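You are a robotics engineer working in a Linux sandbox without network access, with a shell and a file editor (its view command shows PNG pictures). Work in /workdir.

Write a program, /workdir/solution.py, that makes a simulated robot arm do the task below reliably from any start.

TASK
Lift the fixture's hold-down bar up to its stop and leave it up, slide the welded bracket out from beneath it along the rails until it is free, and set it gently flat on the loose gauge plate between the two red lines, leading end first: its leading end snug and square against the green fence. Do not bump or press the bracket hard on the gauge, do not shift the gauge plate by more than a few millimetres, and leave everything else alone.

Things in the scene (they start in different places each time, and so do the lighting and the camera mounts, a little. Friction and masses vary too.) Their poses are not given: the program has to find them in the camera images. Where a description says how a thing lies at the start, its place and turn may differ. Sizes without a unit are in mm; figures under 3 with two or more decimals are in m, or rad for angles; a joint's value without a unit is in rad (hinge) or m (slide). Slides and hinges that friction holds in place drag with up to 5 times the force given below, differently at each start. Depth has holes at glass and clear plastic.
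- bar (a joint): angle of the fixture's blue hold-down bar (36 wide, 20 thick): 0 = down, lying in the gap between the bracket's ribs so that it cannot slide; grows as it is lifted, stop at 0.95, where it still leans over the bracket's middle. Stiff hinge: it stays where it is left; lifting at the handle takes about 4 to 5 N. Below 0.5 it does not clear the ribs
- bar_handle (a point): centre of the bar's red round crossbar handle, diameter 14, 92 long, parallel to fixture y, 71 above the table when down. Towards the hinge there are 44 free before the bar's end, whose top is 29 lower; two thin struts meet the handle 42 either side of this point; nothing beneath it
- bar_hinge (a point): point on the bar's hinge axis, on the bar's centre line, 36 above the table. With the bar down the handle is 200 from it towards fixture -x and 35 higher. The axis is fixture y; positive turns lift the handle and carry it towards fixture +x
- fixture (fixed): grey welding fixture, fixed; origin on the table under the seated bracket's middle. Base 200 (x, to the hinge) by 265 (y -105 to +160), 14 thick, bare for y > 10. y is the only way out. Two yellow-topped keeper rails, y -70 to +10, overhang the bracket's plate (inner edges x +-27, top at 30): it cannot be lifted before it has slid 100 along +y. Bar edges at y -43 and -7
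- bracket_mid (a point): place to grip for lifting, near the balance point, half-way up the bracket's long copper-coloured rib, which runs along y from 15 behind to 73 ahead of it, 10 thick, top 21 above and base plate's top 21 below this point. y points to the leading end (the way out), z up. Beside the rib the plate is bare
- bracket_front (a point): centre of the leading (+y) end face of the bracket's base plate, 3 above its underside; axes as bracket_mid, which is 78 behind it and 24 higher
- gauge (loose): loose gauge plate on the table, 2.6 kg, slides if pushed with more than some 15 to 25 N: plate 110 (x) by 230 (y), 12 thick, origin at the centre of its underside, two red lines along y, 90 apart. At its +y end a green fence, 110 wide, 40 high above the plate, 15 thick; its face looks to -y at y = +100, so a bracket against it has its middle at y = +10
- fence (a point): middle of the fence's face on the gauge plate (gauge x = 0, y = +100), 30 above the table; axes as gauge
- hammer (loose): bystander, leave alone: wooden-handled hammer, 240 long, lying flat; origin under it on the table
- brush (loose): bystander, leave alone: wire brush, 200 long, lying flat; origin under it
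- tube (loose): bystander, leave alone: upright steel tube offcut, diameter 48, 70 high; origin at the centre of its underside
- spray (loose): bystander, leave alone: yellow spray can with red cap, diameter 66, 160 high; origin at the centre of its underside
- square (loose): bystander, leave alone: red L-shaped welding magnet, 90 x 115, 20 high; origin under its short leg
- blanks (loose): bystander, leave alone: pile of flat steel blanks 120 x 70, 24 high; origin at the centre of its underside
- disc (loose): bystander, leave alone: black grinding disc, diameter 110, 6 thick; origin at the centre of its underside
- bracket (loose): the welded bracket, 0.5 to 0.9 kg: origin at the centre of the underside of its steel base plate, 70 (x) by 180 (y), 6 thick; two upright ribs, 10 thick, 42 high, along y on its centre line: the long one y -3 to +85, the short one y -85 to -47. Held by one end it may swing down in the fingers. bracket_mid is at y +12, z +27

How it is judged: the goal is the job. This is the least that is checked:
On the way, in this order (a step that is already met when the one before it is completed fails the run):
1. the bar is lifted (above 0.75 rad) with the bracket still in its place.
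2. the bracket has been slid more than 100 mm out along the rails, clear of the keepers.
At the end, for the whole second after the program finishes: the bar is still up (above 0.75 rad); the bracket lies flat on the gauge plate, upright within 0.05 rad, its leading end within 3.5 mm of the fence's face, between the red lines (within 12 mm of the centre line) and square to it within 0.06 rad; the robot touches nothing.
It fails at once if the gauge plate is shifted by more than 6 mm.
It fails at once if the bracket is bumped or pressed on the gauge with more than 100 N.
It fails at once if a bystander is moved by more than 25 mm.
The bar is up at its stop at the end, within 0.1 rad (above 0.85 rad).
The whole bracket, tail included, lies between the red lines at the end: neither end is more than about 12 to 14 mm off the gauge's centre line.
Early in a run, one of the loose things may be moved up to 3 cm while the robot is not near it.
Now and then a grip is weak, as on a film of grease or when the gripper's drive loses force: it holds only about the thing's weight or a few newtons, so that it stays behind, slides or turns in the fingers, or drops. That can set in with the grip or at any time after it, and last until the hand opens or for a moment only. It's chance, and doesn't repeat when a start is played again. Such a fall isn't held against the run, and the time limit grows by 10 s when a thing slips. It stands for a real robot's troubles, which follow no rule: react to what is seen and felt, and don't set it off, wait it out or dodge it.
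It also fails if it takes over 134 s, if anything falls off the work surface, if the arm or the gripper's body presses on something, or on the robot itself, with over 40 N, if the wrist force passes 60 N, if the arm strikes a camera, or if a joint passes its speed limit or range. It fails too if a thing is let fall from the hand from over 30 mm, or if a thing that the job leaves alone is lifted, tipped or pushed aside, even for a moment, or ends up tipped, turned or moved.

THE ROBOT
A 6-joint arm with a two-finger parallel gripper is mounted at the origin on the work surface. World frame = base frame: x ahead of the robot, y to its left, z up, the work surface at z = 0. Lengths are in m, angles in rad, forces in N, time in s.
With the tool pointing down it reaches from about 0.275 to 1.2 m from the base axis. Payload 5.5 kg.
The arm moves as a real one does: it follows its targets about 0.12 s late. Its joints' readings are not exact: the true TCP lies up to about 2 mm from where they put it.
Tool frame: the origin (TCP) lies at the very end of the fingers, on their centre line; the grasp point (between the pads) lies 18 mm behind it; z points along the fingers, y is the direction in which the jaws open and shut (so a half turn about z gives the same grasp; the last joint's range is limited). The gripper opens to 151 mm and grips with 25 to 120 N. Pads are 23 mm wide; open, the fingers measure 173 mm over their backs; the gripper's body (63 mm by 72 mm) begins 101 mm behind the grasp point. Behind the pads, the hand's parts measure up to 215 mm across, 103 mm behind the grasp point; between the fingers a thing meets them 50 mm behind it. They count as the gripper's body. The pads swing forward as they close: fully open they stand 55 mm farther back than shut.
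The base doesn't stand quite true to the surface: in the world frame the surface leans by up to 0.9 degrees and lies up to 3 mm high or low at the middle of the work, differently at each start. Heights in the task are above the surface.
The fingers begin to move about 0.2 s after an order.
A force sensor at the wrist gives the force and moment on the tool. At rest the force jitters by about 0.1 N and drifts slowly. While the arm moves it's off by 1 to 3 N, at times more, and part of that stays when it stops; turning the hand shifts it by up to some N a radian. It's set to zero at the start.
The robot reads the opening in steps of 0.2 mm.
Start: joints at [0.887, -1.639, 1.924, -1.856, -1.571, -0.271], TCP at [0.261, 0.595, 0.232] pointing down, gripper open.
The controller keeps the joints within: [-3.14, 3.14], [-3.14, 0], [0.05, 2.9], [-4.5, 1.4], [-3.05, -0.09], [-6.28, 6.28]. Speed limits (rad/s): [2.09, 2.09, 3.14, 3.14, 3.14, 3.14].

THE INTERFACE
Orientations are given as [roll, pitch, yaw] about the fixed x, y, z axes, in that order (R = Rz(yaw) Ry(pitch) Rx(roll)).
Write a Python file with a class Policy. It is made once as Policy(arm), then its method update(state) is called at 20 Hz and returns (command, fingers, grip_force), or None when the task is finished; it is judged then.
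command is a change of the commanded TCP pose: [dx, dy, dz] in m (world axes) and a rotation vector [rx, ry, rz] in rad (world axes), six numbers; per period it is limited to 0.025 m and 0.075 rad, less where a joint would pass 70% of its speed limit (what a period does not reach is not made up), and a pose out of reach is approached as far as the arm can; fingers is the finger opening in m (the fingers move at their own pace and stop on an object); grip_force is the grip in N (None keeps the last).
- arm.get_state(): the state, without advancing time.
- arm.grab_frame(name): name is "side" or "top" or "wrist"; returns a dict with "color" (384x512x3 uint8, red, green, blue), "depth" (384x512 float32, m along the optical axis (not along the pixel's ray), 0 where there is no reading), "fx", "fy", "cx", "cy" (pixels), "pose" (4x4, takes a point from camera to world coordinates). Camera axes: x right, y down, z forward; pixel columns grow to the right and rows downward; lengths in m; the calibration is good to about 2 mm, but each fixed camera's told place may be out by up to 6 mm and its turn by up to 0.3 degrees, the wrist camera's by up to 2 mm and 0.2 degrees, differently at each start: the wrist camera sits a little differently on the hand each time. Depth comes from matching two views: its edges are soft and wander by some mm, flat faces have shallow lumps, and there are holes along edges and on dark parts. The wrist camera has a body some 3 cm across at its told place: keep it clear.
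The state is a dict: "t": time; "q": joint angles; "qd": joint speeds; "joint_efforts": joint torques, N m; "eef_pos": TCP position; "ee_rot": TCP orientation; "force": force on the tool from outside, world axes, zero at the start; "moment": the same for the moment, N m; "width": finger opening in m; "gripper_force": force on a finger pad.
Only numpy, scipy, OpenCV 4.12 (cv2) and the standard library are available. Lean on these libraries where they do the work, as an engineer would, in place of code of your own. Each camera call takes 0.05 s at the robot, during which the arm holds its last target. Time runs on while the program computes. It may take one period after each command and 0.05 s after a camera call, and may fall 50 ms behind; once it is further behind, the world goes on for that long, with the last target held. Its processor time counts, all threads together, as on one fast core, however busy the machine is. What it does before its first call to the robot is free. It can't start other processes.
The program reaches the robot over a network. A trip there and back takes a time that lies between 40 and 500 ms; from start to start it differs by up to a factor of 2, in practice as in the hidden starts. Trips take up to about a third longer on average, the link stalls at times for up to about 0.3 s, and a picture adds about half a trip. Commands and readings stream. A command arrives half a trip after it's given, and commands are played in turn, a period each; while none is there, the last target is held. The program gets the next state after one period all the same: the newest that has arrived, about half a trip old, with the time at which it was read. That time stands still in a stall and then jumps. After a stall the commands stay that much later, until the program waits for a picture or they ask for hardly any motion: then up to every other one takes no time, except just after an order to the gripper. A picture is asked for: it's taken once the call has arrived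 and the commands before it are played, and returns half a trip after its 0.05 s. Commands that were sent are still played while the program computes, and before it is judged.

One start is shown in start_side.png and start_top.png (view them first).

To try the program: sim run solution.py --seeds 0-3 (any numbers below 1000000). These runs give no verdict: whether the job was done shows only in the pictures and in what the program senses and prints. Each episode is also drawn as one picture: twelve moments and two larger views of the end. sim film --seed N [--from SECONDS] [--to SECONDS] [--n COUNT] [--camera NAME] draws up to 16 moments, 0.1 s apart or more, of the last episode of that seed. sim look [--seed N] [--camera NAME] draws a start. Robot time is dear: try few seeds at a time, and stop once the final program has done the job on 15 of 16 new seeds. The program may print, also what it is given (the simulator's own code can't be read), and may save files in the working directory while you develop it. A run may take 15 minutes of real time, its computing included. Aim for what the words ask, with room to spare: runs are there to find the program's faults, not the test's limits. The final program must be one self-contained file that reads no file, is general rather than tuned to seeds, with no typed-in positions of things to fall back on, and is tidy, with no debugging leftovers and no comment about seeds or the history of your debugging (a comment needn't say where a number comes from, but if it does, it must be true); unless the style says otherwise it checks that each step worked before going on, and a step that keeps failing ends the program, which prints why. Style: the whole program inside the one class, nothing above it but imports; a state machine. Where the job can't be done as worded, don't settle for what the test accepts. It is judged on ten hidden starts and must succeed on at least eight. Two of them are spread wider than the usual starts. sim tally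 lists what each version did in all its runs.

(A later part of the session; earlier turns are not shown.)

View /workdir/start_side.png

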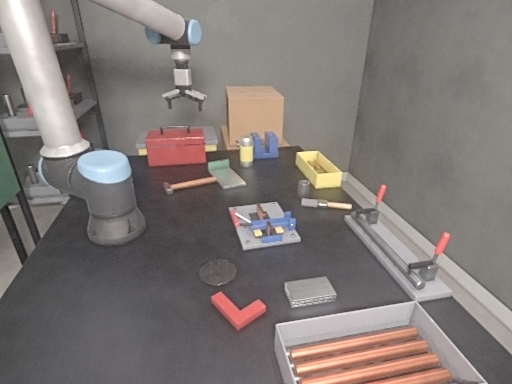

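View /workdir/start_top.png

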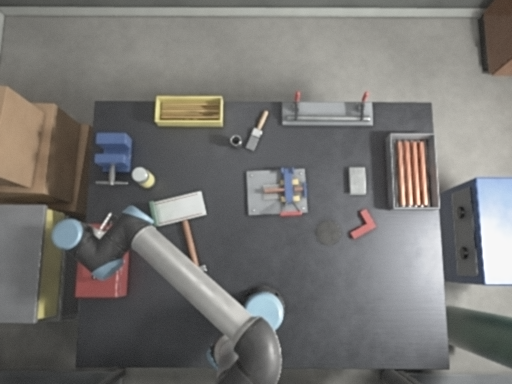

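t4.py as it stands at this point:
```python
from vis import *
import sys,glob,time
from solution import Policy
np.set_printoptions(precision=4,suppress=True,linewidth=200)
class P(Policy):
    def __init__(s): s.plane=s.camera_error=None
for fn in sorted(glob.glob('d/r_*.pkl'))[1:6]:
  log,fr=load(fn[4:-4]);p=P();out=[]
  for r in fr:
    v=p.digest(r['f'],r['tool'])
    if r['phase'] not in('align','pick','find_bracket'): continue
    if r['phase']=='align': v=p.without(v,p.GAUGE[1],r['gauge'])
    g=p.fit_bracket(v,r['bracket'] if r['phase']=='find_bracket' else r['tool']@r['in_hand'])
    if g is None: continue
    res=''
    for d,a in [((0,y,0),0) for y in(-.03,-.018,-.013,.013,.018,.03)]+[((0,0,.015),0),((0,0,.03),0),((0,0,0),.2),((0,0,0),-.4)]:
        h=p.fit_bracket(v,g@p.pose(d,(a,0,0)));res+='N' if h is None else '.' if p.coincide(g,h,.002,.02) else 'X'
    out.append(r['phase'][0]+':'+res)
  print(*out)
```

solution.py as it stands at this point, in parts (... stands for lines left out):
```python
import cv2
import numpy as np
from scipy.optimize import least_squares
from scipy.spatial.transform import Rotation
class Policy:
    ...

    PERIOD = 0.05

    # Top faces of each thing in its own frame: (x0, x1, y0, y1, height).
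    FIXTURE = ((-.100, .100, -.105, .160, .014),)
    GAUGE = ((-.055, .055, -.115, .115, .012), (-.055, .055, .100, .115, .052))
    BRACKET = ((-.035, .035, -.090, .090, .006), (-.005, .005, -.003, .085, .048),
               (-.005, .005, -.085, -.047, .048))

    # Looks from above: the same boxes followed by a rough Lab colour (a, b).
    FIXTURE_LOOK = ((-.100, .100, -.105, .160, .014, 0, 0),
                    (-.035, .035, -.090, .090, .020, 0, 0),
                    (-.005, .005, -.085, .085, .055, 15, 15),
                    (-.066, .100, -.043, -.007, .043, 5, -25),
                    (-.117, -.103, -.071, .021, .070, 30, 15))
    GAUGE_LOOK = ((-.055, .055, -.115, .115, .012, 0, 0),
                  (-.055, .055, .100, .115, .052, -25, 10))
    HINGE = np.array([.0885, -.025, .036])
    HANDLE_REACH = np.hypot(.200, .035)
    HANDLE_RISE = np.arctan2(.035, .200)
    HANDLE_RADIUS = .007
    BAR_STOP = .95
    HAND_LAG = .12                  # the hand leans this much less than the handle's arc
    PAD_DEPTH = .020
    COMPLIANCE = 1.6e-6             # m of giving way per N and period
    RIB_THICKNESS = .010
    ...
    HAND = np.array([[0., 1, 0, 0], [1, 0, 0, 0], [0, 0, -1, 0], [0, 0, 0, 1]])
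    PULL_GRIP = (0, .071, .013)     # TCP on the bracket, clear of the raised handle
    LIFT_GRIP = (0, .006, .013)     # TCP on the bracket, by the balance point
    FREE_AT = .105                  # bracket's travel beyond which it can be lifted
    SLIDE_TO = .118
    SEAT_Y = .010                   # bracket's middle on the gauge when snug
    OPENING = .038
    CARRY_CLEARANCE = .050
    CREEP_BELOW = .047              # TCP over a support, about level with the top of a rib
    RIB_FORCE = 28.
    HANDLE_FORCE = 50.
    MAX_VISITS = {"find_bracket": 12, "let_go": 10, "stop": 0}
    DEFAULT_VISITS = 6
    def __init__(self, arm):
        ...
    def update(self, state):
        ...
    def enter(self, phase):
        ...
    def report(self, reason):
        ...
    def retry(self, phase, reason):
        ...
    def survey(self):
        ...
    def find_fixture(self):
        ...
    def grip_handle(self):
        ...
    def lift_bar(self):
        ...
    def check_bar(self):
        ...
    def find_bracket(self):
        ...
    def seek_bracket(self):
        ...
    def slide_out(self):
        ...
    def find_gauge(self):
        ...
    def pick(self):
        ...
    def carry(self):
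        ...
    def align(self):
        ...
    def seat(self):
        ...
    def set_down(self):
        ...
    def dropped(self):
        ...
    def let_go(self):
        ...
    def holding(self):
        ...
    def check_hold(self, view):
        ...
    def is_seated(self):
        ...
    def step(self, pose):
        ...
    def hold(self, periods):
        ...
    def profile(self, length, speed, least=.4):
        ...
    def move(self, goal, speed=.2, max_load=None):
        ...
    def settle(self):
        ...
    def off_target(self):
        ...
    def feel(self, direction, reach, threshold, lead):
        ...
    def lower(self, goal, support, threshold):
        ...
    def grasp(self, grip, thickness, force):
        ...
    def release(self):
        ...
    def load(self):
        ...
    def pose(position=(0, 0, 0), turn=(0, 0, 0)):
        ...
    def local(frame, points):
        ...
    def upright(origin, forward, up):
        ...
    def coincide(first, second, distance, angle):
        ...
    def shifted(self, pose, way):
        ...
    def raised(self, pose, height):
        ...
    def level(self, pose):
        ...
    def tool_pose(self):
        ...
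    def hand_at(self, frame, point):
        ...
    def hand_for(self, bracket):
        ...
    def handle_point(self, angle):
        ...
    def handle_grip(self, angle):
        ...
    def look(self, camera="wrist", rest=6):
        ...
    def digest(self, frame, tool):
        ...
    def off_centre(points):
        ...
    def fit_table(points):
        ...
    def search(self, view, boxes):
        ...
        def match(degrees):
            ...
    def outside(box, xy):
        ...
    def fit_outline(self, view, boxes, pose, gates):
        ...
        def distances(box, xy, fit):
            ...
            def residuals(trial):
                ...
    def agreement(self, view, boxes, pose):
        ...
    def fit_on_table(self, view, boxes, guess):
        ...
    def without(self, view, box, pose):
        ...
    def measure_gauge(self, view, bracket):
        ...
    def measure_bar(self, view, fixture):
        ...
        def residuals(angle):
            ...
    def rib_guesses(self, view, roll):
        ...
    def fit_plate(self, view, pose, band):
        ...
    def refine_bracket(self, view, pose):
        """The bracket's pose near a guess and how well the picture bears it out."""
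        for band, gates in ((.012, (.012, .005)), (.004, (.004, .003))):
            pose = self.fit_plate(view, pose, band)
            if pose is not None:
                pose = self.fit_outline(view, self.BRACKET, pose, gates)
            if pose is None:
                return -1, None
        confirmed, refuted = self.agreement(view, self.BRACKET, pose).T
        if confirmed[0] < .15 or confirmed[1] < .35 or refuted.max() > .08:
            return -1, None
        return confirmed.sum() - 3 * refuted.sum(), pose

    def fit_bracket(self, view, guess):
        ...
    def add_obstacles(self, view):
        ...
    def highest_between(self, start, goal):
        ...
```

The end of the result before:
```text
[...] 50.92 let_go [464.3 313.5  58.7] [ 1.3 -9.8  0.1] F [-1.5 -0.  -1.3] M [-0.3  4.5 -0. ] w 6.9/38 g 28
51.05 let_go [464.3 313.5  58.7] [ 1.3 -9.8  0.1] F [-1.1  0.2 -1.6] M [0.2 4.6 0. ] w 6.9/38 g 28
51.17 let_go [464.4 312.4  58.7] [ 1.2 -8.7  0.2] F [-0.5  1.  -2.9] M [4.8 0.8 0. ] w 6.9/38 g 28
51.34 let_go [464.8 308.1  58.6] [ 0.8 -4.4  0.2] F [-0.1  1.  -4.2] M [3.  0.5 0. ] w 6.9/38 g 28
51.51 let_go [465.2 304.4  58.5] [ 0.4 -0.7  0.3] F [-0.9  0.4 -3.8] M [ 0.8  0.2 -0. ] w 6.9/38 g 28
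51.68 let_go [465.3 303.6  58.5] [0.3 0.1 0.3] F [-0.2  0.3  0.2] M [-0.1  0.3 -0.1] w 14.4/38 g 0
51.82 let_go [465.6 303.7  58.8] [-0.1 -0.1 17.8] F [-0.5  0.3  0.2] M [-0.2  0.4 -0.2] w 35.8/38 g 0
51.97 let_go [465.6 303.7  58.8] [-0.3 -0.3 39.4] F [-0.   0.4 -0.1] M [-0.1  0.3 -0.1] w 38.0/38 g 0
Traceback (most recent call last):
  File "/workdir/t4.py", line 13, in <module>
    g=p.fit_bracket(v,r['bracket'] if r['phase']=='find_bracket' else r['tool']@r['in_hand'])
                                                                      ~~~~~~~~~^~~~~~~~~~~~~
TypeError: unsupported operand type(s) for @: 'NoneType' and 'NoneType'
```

```bash
cd /workdir; python3 - <<'E'
s=open('solution.py').read()
def rep(a,b):
    global s
    assert s.count(a)==1,(a,s.count(a)); s=s.replace(a,b)
rep('''               (-.005, .005, -.085, -.047, .048))
''','''               (-.005, .005, -.085, -.047, .048))
    # Just beyond either end of the long rib, where no rib may be seen.
    RIB_GAPS = ((-.005, .005, .085, .099, .048), (-.005, .005, -.017, -.003, .048))
''')
rep('''        if confirmed[0] < .15 or confirmed[1] < .35 or refuted.max() > .08:
''','''        overrun = self.agreement(view, self.RIB_GAPS, pose)[:, 0].max()
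        if confirmed[0] < .15 or confirmed[1] < .35 or refuted.max() > .08 or overrun > .2:
''')
open('solution.py','w').write(s)
s=open('t4.py').read()
s=s.replace("    if r['phase']=='align'","    if r['tool'] is None: continue\n    if r['phase']=='align'").replace("[1:6]","").replace("else 'X'","else 'X%s'%(np.r_[(np.linalg.inv(g)@h)[:3,3]*1000,(np.linalg.inv(g)@h)[1,1]].round(0))")
open('t4.py','w').write(s)
E
OMP_NUM_THREADS=1 python3 t4.py
```

```text
f:.......... f:.......... p:X[ 0. -3.  0.  1.]......... a:X[ 0. -3. -0.  1.]......... a:.......... a:.......... f:.......... p:X[-0. -3. -0.  1.]......... a:X[ 0. -3. -0.  1.]......... a:.......... a:X[ 0. -2. -0.  1.]......... f:.....X[-0.  4. -0.  1.]....
f:.........X[-0. -0.  0.  1.] f:.....X[-0.  4.  0.  1.].... p:X[ 0. -3. -0.  1.]......... a:X[-0. -2.  0.  1.]......... a:X[-0. -3. -0.  1.]......... a:X[ 0. -3. -0.  1.]......... f:..........
f:.......... f:X[-0. -3. -0.  1.]....X[-0.  4. -0.  1.].... p:X[-0. -3. -0.  1.]......... a:X[-0. -2. -0.  1.]......... a:X[ 0. -3. -0.  1.]......... a:X[-0. -2.  0.  1.]......... f:.....X[ 0.  5. -0.  1.]....
f:X[-0. -3. -0.  1.]........X[-1. -0.  1.  1.] f:X[-0. -4. -0.  1.]....X[ 0.  4. -0.  1.].... f:.......... p:X[-0. -3. -0.  1.]......... f:.....X[ 0.  5. -0.  1.].... p:X[ 0. -4. -0.  1.]........X[ 0. -0.  1.  1.] f:.....X[ 0.  5. -0.  1.].... p:X[ 0. -3. -0.  1.]......... a:X[ 0. -3. -0.  1.]......... a:X[ 0. -3. -0.  1.]....X[-0.  5.  0.  1.].... a:.......... f:..........
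f:X[ 0. -3.  0.  1.]......... f:.....X[-0.  4. -0.  1.].... a:X[-0. -4. -0.  1.].....NN.N a:.........X[ -0. -13.   6.   1.] f:.....X[0. 4. 0. 1.]....
f:.......... f:.....X[-0.  5. -0.  1.].... p:X[-0. -3. -0.  1.]......... a:X[ 0. -3. -0.  1.]......... a:X[-0. -2.  0.  1.]......... a:X[-0. -4. -0.  1.]........X[-0. -3.  0.  1.] f:.....X[ 0.  5. -0.  1.]....
f:.......... f:.....X[0. 3. 0. 1.].... p:X[ 0. -3. -0.  1.]........X[ 0. -3.  0.  1.] a:X[ 0. -2.  0.  1.]....X[ 0.  5. -0.  1.].... a:X[ 0. -3.  0.  1.]......... a:X[ 0. -3.  0.  1.]......... f:X[-0. -3. -0.  1.]....X[0. 5. 0. 1.]....
f:X[-0. -3.  0.  1.]......... f:X[-0. -3. -0.  1.]....X[ 0.  4. -0.  1.].... p:X[-0. -4.  0.  1.]......... a:X[-0. -3. -0.  1.]......... a:.....X[0. 5. 0. 1.].... f:.....X[-0.  4.  0.  1.].... p:X[-0. -4. -0.  1.]......... a:X[-0.  5.  0.  1.]......... a:X[-0. -3. -0.  1.]......... a:.....X[0. 5. 0. 1.].... f:.....X[0. 5. 0. 1.]....
```

```bash
cd /workdir; python3 - <<'E'
s=open('solution.py').read()
def rep(a,b):
    global s
    assert s.count(a)==1,(a,s.count(a)); s=s.replace(a,b)
rep('''        for band, gates in ((.012, (.012, .005)), (.004, (.004, .003))):
            pose = self.fit_plate(view, pose, band)
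            if pose is not None:
                pose = self.fit_outline(view, self.BRACKET, pose, gates)
            if pose is None:
                return -1, None
''','''        for band in (.012, .004, .004, .004):
            before, pose = pose, self.fit_plate(view, pose, band)
            if pose is not None:
                pose = self.fit_outline(view, self.BRACKET, pose, (.012, .005, .003))
            if pose is None:
                return -1, None
            if band < .005 and self.coincide(before, pose, .001, .01):
                break
''')
open('solution.py','w').write(s)
E
time OMP_NUM_THREADS=1 python3 t4.py
```

```text
f:.......... f:.......... p:.......... a:.......... a:.......... a:.......... f:.......... p:.......... a:.......... a:.......... a:.......... f:..........
f:.......... f:.......... p:.......... a:.......... a:.......... a:.......... f:..........
f:.......... f:.......... p:.......... a:.......... a:.......... a:.......... f:..........
f:.......... f:.......... f:.......... p:.......... f:.......... p:.......... f:.......... p:.......... a:.......... a:.......... a:.......... f:..........
f:.......... f:.......... a:......NN.N a:.......... f:..........
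f:.......... f:.......... p:.......... a:.......... a:.......... a:.......... f:..........
f:.......... f:.......... p:.......... a:.......... a:.......... a:.......... f:..........
f:.......... f:.......... p:.......... a:.......... a:.......... f:.......... p:.......... a:.......... a:.......... a:.......... f:..........

real	0m59.383s
user	0m59.098s
sys	0m0.500s
```

```bash
cd /workdir; cat solution.py | sed -n 1,420p; awk 'length>120' solution.py
```

```text
import cv2
import numpy as np
from scipy.optimize import least_squares
from scipy.spatial.transform import Rotation


class Policy:
    """Lifts the hold-down bar, slides the bracket out and seats it on the gauge.

    A state machine: each state is a generator that yields one command per period
    and returns the name of the next state. Poses are 4x4 matrices, lengths in m.
    """

    PERIOD = 0.05

    # Top faces of each thing in its own frame: (x0, x1, y0, y1, height).
    FIXTURE = ((-.100, .100, -.105, .160, .014),)
    GAUGE = ((-.055, .055, -.115, .115, .012), (-.055, .055, .100, .115, .052))
    BRACKET = ((-.035, .035, -.090, .090, .006), (-.005, .005, -.003, .085, .048),
               (-.005, .005, -.085, -.047, .048))
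    # Just beyond either end of the long rib, where no rib may be seen.
    RIB_GAPS = ((-.005, .005, .085, .099, .048), (-.005, .005, -.017, -.003, .048))

    # Looks from above: the same boxes followed by a rough Lab colour (a, b).
    FIXTURE_LOOK = ((-.100, .100, -.105, .160, .014, 0, 0),
                    (-.035, .035, -.090, .090, .020, 0, 0),
                    (-.005, .005, -.085, .085, .055, 15, 15),
                    (-.066, .100, -.043, -.007, .043, 5, -25),
                    (-.117, -.103, -.071, .021, .070, 30, 15))
    GAUGE_LOOK = ((-.055, .055, -.115, .115, .012, 0, 0),
                  (-.055, .055, .100, .115, .052, -25, 10))

    HINGE = np.array([.0885, -.025, .036])
    HANDLE_REACH = np.hypot(.200, .035)
    HANDLE_RISE = np.arctan2(.035, .200)
    HANDLE_RADIUS = .007
    BAR_STOP = .95
    HAND_LAG = .12                  # the hand leans this much less than the handle's arc
    PAD_DEPTH = .020
    COMPLIANCE = 1.6e-6             # m of giving way per N and period
    RIB_THICKNESS = .010

    # Hand pointing down, jaws along a thing's x, camera towards its +y.
    HAND = np.array([[0., 1, 0, 0], [1, 0, 0, 0], [0, 0, -1, 0], [0, 0, 0, 1]])
    PULL_GRIP = (0, .071, .013)     # TCP on the bracket, clear of the raised handle
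    LIFT_GRIP = (0, .006, .013)     # TCP on the bracket, by the balance point
    FREE_AT = .105                  # bracket's travel beyond which it can be lifted
    SLIDE_TO = .118
    SEAT_Y = .010                   # bracket's middle on the gauge when snug
    OPENING = .038
    CARRY_CLEARANCE = .050
    CREEP_BELOW = .047              # TCP over a support, about level with the top of a rib
    RIB_FORCE = 28.
    HANDLE_FORCE = 50.

    MAX_VISITS = {"find_bracket": 12, "let_go": 10, "stop": 0}
    DEFAULT_VISITS = 6

    def __init__(self, arm):
        self.arm = arm
        self.state = arm.get_state()
        self.target = self.tool_pose()
        self.fingers = self.OPENING
        self.grip_force = self.thickness = None
        self.plane = self.camera_error = None
        self.fixture = self.gauge = self.bracket = self.in_hand = None
        self.bar_angle = 0.
        self.obstacles = np.zeros((0, 3))
        self.rest_force = np.zeros(3)
        self.reason = ""
        self.visits = {}
        self.phase = "survey"
        self.running = self.survey()

    def update(self, state):
        self.state = state
        while self.running is not None:
            try:
                return next(self.running), self.fingers, self.grip_force
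            except StopIteration as end:
                self.enter(end.value)
        return None

    def enter(self, phase):
        self.phase, self.running = phase, None
        self.visits[phase] = self.visits.get(phase, 0) + 1
        if phase == "done":
            print("Done: the bar is up and the bracket is seated against the fence.")
        elif self.visits[phase] > self.MAX_VISITS.get(phase, self.DEFAULT_VISITS):
            print(f"Giving up: {self.reason}.")
        else:
            self.running = getattr(self, phase)()

    def report(self, reason):
        self.reason = reason
        print(f"{self.state['t']:.1f} s, {self.phase}: {reason}")

    def retry(self, phase, reason):
        self.report(reason)
        return phase

    # ------------------------------------------------------------------ states

    def survey(self):
        """Find the fixture roughly in the overhead picture."""
        view = yield from self.look("top", rest=1)
        self.fixture = self.search(view, self.FIXTURE_LOOK)
        if self.fixture is None:
            return self.retry("survey", "the fixture is not in the overhead picture")
        self.add_obstacles(view)
        return "find_fixture"

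    def find_fixture(self):
        """Measure the fixture and the bar's angle with the wrist camera."""
        start = self.target
        yield from self.move(self.hand_at(self.fixture, (-.04, -.04, .21)), .35)
        view = yield from self.look()
        fixture = self.fit_on_table(view, self.FIXTURE, self.fixture)
        angle = None if fixture is None else self.measure_bar(view, fixture)
        if angle is None:
            yield from self.move(start, .35)
            return self.retry("survey", "the fixture and its handle were not recognised")
        self.fixture, self.bar_angle = fixture, angle
        return "grip_handle"

    def grip_handle(self):
        if not (yield from self.grasp(self.handle_grip(self.bar_angle), 2 * self.HANDLE_RADIUS, self.HANDLE_FORCE)):
            return self.retry("check_bar", "the fingers missed the handle")
        return "lift_bar"

    def lift_bar(self):
        """Swing the handle along its arc, giving way across it, then feel for the stop.

        The hand turns with the bar, so a slipping handle slides out along the fingers
        and cannot wedge between them."""
        start, end = self.bar_angle, max(self.bar_angle, self.BAR_STOP - .02)
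        onward = np.array([0, np.sin(self.HAND_LAG), -np.cos(self.HAND_LAG)])   # in the tool frame
        give = np.zeros(3)
        for share in self.profile((end - start) * self.HANDLE_REACH, .05):
            self.bar_angle = start + share * (end - start)
            load = self.load() @ self.tool_pose()[:3, :3]
            give += self.COMPLIANCE * (load - onward * (load @ onward))
            yield self.step(self.handle_grip(self.bar_angle) @ self.pose(give))
            if not self.holding():
                return self.retry("check_bar", "the handle slipped out of the fingers")
            if np.linalg.norm(load) > 42:
                return self.retry("check_bar", "the bar resists")
        yield from self.settle()
        yield from self.feel(self.target[:3, :3] @ onward, .012, 7., .0014)
        return "check_bar"

    def check_bar(self):
        """Let go of the handle and see where the bar stands."""
        yield from self.release()
        yield from self.move(self.target @ self.pose((0, 0, -.055)))
        yield from self.move(self.hand_at(self.fixture, self.handle_point(self.bar_angle) + (0, -.02, .045)))
        angle = self.measure_bar((yield from self.look()), self.fixture)
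        if angle is None:
            yield from self.move(self.hand_at(self.fixture, (-.04, -.07, .26)))
            angle = self.measure_bar((yield from self.look()), self.fixture)
        if angle is None:
            return self.retry("check_bar", "the handle is not in sight")
        self.bar_angle = angle
        if angle < self.BAR_STOP - .035:
            return self.retry("grip_handle", f"the bar stands at only {angle:.2f} rad")
        self.bracket = self.fixture @ self.pose((0, 0, .014))
        return "find_bracket"

    def find_bracket(self):
        """Measure the bracket where it lies and decide what it needs next."""
        spot = self.local(self.fixture, self.bracket[:3, 3])
        by_bar = abs(spot[0]) < .15 and spot[1] < .10
        ahead = .085 - spot[1] if by_bar else -.02
        lookout = self.hand_at(self.level(self.bracket), (0, ahead, .10))
        drop = self.target[2, 3] - lookout[2, 3]
        if drop > .05:
            yield from self.move(self.raised(lookout, drop))
        yield from self.move(lookout)
        view = yield from self.look()
        bracket = self.fit_bracket(view, self.bracket)
        if bracket is None:
            return self.retry("seek_bracket", "the bracket is not where it was expected")
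        self.bracket = bracket
        spot = self.local(self.fixture, bracket[:3, 3])
        if abs(spot[0]) < .02 and spot[1] < self.FREE_AT and abs(spot[2] - .014) < .004:
            return "slide_out"
        if self.gauge is None:
            return "find_gauge"
        if np.linalg.norm(bracket[:2, 3] - self.gauge[:2, 3]) < .05:
            if self.measure_gauge(view, bracket) and self.is_seated():
                return "done"
            return self.retry("pick", "the bracket is not seen snug and square against the fence")
        return "pick"

    def seek_bracket(self):
        """Look for a lost bracket from higher up."""
        yield from self.move(self.raised(self.target, max(0, .26 - self.target[2, 3])), .3)
        self.fingers = .12
        for ahead in (-.08, -.22, .06):
            yield from self.move(self.hand_at(self.level(self.bracket), (0, ahead, .26)))
            bracket = self.fit_bracket((yield from self.look()), self.bracket)
            if bracket is not None:
                self.bracket, self.fingers = bracket, self.OPENING
                return "find_bracket"
        return self.retry("seek_bracket", "no upright bracket is in sight")

    def slide_out(self):
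        """Pull the bracket along the rails by the front of its long rib."""
        x, y, _ = self.local(self.fixture, self.bracket[:3, 3])
        seat = self.fixture @ self.pose((x, y, .014))
        if not (yield from self.grasp(self.hand_at(seat, self.PULL_GRIP), self.RIB_THICKNESS, self.RIB_FORCE)):
            return self.retry("let_go", "the fingers missed the rib")
        pull = self.fixture[:3, 1] * (self.SLIDE_TO - y)
        if not (yield from self.move(self.shifted(self.target, pull), .06, 30.)):
            return self.retry("let_go", "the bracket jammed or slipped on the rails")
        self.bracket = self.shifted(seat, pull)
        self.reason = "the bracket does not come free of the keepers"
        return "let_go"

    def find_gauge(self):
        """Find the gauge roughly, as late as possible in case it has been moved."""
        view = yield from self.look("top", rest=1)
        self.gauge = self.search(view, self.GAUGE_LOOK)
        if self.gauge is None:
            return self.retry("find_gauge", "the gauge is not in the overhead picture")
        self.add_obstacles(view)
        return "pick"

    def pick(self):
        """Grip the bracket by its balance point, lift it a little and check the hold."""
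        if not (yield from self.grasp(self.hand_at(self.bracket, self.LIFT_GRIP), self.RIB_THICKNESS, self.RIB_FORCE)):
            return self.retry("let_go", "the fingers missed the rib")
        self.in_hand = np.linalg.inv(self.target) @ self.bracket
        yield from self.move(self.raised(self.target, .012), .04)
        view = yield from self.look()
        if not self.holding():
            return self.retry("let_go", "the bracket slipped out of the fingers")
        if self.check_hold(view):
            return "carry"
        if self.coincide(self.bracket, self.target @ self.in_hand, .002, .02):
            return self.retry("let_go", "the bracket did not come up with the hand")
        return self.retry("set_down", "the bracket has moved in the fingers")

    def carry(self):
        """Bring the bracket over the gauge, short of the fence."""
        goal = self.gauge @ self.pose((0, self.SEAT_Y - .035, 0))
        height = self.highest_between(self.bracket, goal) + self.CARRY_CLEARANCE
        for place, speed in ((self.level(self.bracket), .12), (goal, .20)):
            if not (yield from self.move(self.hand_for(place @ self.pose((0, 0, height))), speed, 30.)):
                return "dropped" if not self.holding() else self.retry("stop", "the way is blocked")
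        return "align"

    def align(self):
        """Bring the bracket down in stages, measuring it and the gauge in the same picture."""
        for gap, clearance in ((.010, .033), (.006, .010), (.0025, .002)):
            view = yield from self.look()
            if not self.holding():
                return "dropped"
            firm = self.check_hold(self.without(view, self.GAUGE[1], self.gauge))
            found = self.measure_gauge(view, self.target @ self.in_hand)
            plate = self.gauge @ self.pose((0, self.SEAT_Y, .012))
            if not firm:
                self.bracket = plate @ self.pose((0, -.015, 0))
                return self.retry("set_down", "the bracket has moved in the fingers")
            if not found:
                yield from self.move(self.raised(self.target, .03), .1)
                return self.retry("align", "the gauge was not recognised")
            if not (yield from self.lower(self.hand_for(plate @ self.pose((0, -gap, clearance))), plate, 5.)):
                if not self.holding():
                    return "dropped"
                yield from self.move(self.raised(self.target, .004))
                return self.retry("align", "the bracket touched down early")
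        return "seat"

    def seat(self):
        """Feel forward to the fence, then down to the plate."""
        yield from self.settle()
        if not (yield from self.feel(self.gauge[:3, 1], .006, 3., .001)):
            self.report("the fence was not felt")
        if not (yield from self.feel(-self.gauge[:3, 2], .006, 4., .001)):
            self.report("the plate was not felt")
        self.bracket = self.target @ self.in_hand
        return "let_go"

    def set_down(self):
        """Lay a badly held bracket down at `self.bracket`, for a fresh grip.

        The hand stays upright; a tilted bracket turns flat in the fingers as it lands."""
        _, along, above = self.local(self.in_hand, np.array([0, 0, -.015])) - (0, 0, .015)
        yield from self.lower(self.hand_at(self.bracket, (0, along, above - .001)), self.bracket, 14.)
        return "let_go" if self.holding() else "dropped"

    def dropped(self):
        """Note where the bracket was lost and rise clear of it."""
        self.bracket = self.level(self.tool_pose() @ self.in_hand)
        self.fingers = self.OPENING
        yield from self.move(self.raised(self.target, .03))
        return self.retry("seek_bracket", "the bracket fell out of the fingers")

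    def let_go(self):
        yield from self.release()
        yield from self.move(self.target @ self.pose((0, 0, -.05)))
        return "find_bracket"

    # ------------------------------------------------------------------ checks

    def holding(self):
        return .4 * self.thickness < self.state["width"] < self.thickness + .004

    def check_hold(self, view):
        """Measure the bracket's pose in the hand; False if it has moved or cannot be made out."""
        bracket = self.fit_bracket(view, self.target @ self.in_hand)
        if bracket is None:
            return False
        before, self.in_hand = self.in_hand, np.linalg.inv(self.target) @ bracket
        return self.coincide(before, self.in_hand, .005, .06)

    def is_seated(self):
        on_gauge = np.linalg.inv(self.gauge) @ self.bracket
        front, tail = (on_gauge @ [0, y, 0, 1] for y in (.09, -.09))
        turn = Rotation.from_matrix(on_gauge[:3, :3]).as_rotvec()
        return (front[1] > .100 - .0015 and max(abs(front[0]), abs(tail[0])) < .006
                and np.all(np.abs(turn) < .03) and abs(on_gauge[2, 3] - .012) < .003)

    # ------------------------------------------------------------------ motion

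    def step(self, pose):
        """The command that takes the commanded pose to the given one."""
        turn = Rotation.from_matrix(pose[:3, :3] @ self.target[:3, :3].T).as_rotvec()
        command = np.r_[pose[:3, 3] - self.target[:3, 3], turn]
        self.target = pose
        return command

    def hold(self, periods):
        for _ in range(periods):
            yield np.zeros(6)

    def profile(self, length, speed, least=.4):
        """Shares of the way, period by period, starting and ending at rest."""
        duration = max(1.3 * length / speed, least)
        time = np.linspace(0, 1, int(np.ceil(duration / self.PERIOD)) + 2)[1:-1]
        pace = np.sin(np.minimum(np.minimum(time, 1 - time) / .3, 1) * np.pi / 2)
        return np.cumsum(pace) / pace.sum()

    def move(self, goal, speed=.2, max_load=None):
        """Move straight. With `max_load`, stop and return False on an overload or a lost grip."""
        start = self.target
        way = goal[:3, 3] - start[:3, 3]
        turn = Rotation.from_matrix(goal[:3, :3] @ start[:3, :3].T).as_rotvec()
        for share in self.profile(np.linalg.norm(way), speed, max(.4, 1.6 * np.linalg.norm(turn))):
            pose = self.shifted(start, share * way)
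            pose[:3, :3] = Rotation.from_rotvec(share * turn).as_matrix() @ start[:3, :3]
            yield self.step(pose)
            if max_load is not None and (np.linalg.norm(self.load()) > max_load or not self.holding()):
                return False
        return True

    def settle(self):
        """Wait until the readings show the arm at rest on its target; False if they never do."""
        for _ in range(40):
            yield np.zeros(6)
            if self.off_target() < .004 and np.abs(self.state["qd"]).max() < .004:
                return True
        return False

    def off_target(self):
        return np.linalg.norm(self.state["eef_pos"] - self.target[:3, 3])

    def feel(self, direction, reach, threshold, lead):
        """Creep along; True if something pushes back within reach.

        The target never leads the last reading by more than `lead`, which bounds
        the overshoot whatever the network's delay."""
        forces = []
        for _ in range(3):
            yield np.zeros(6)
            forces.append(self.state["force"])
        rest, origin, gone = np.mean(forces, 0), self.state["eef_pos"], 0.
        for _ in range(240):
            reached = (self.state["eef_pos"] - origin) @ direction
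            if (rest - self.state["force"]) @ direction > threshold:
                return True
            if reached > reach - lead / 3 or not self.holding():
                break
            advance = np.clip(min(reached + lead, reach) - gone, 0, lead / 9)
            gone += advance
            yield self.step(self.shifted(self.target, advance * direction))
        return False

    def lower(self, goal, support, threshold):
        """Lower the held bracket towards a support; False if it touches or is lost on the way.

        The hand creeps once it could press on a bracket that has slipped down."""
        up = support[:3, 2]
        start, end = (self.local(support, pose[:3, 3])[2] for pose in (self.target, goal))
        creep = max(0, min(start, self.CREEP_BELOW) - end)
        if not (yield from self.move(self.shifted(goal, max(creep, start - end) * up), .05, 25.)):
            return False
        if start > self.CREEP_BELOW + .001:
            yield from self.move(self.shifted(goal, creep * up), .05, 25.)
            if creep > .001:
                yield from self.settle()
        if creep > .001 and (yield from self.feel(-up, creep, threshold, .0035)):
            return False
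        return self.holding()

    def grasp(self, grip, thickness, force):
        """Come down to a grip and close; True if the fingers stop on the expected thickness."""
        yield from self.move(grip @ self.pose((0, 0, -.05)))
        yield from self.move(grip, .08)
        self.rest_force = self.state["force"]
        self.fingers, self.grip_force, self.thickness = 0., force, thickness
        firm = 0
        for _ in range(70):
            yield np.zeros(6)
            firm = firm + 1 if self.state["width"] < thickness + .004 else 0
            if firm > 6:
                break
        return self.holding()
```

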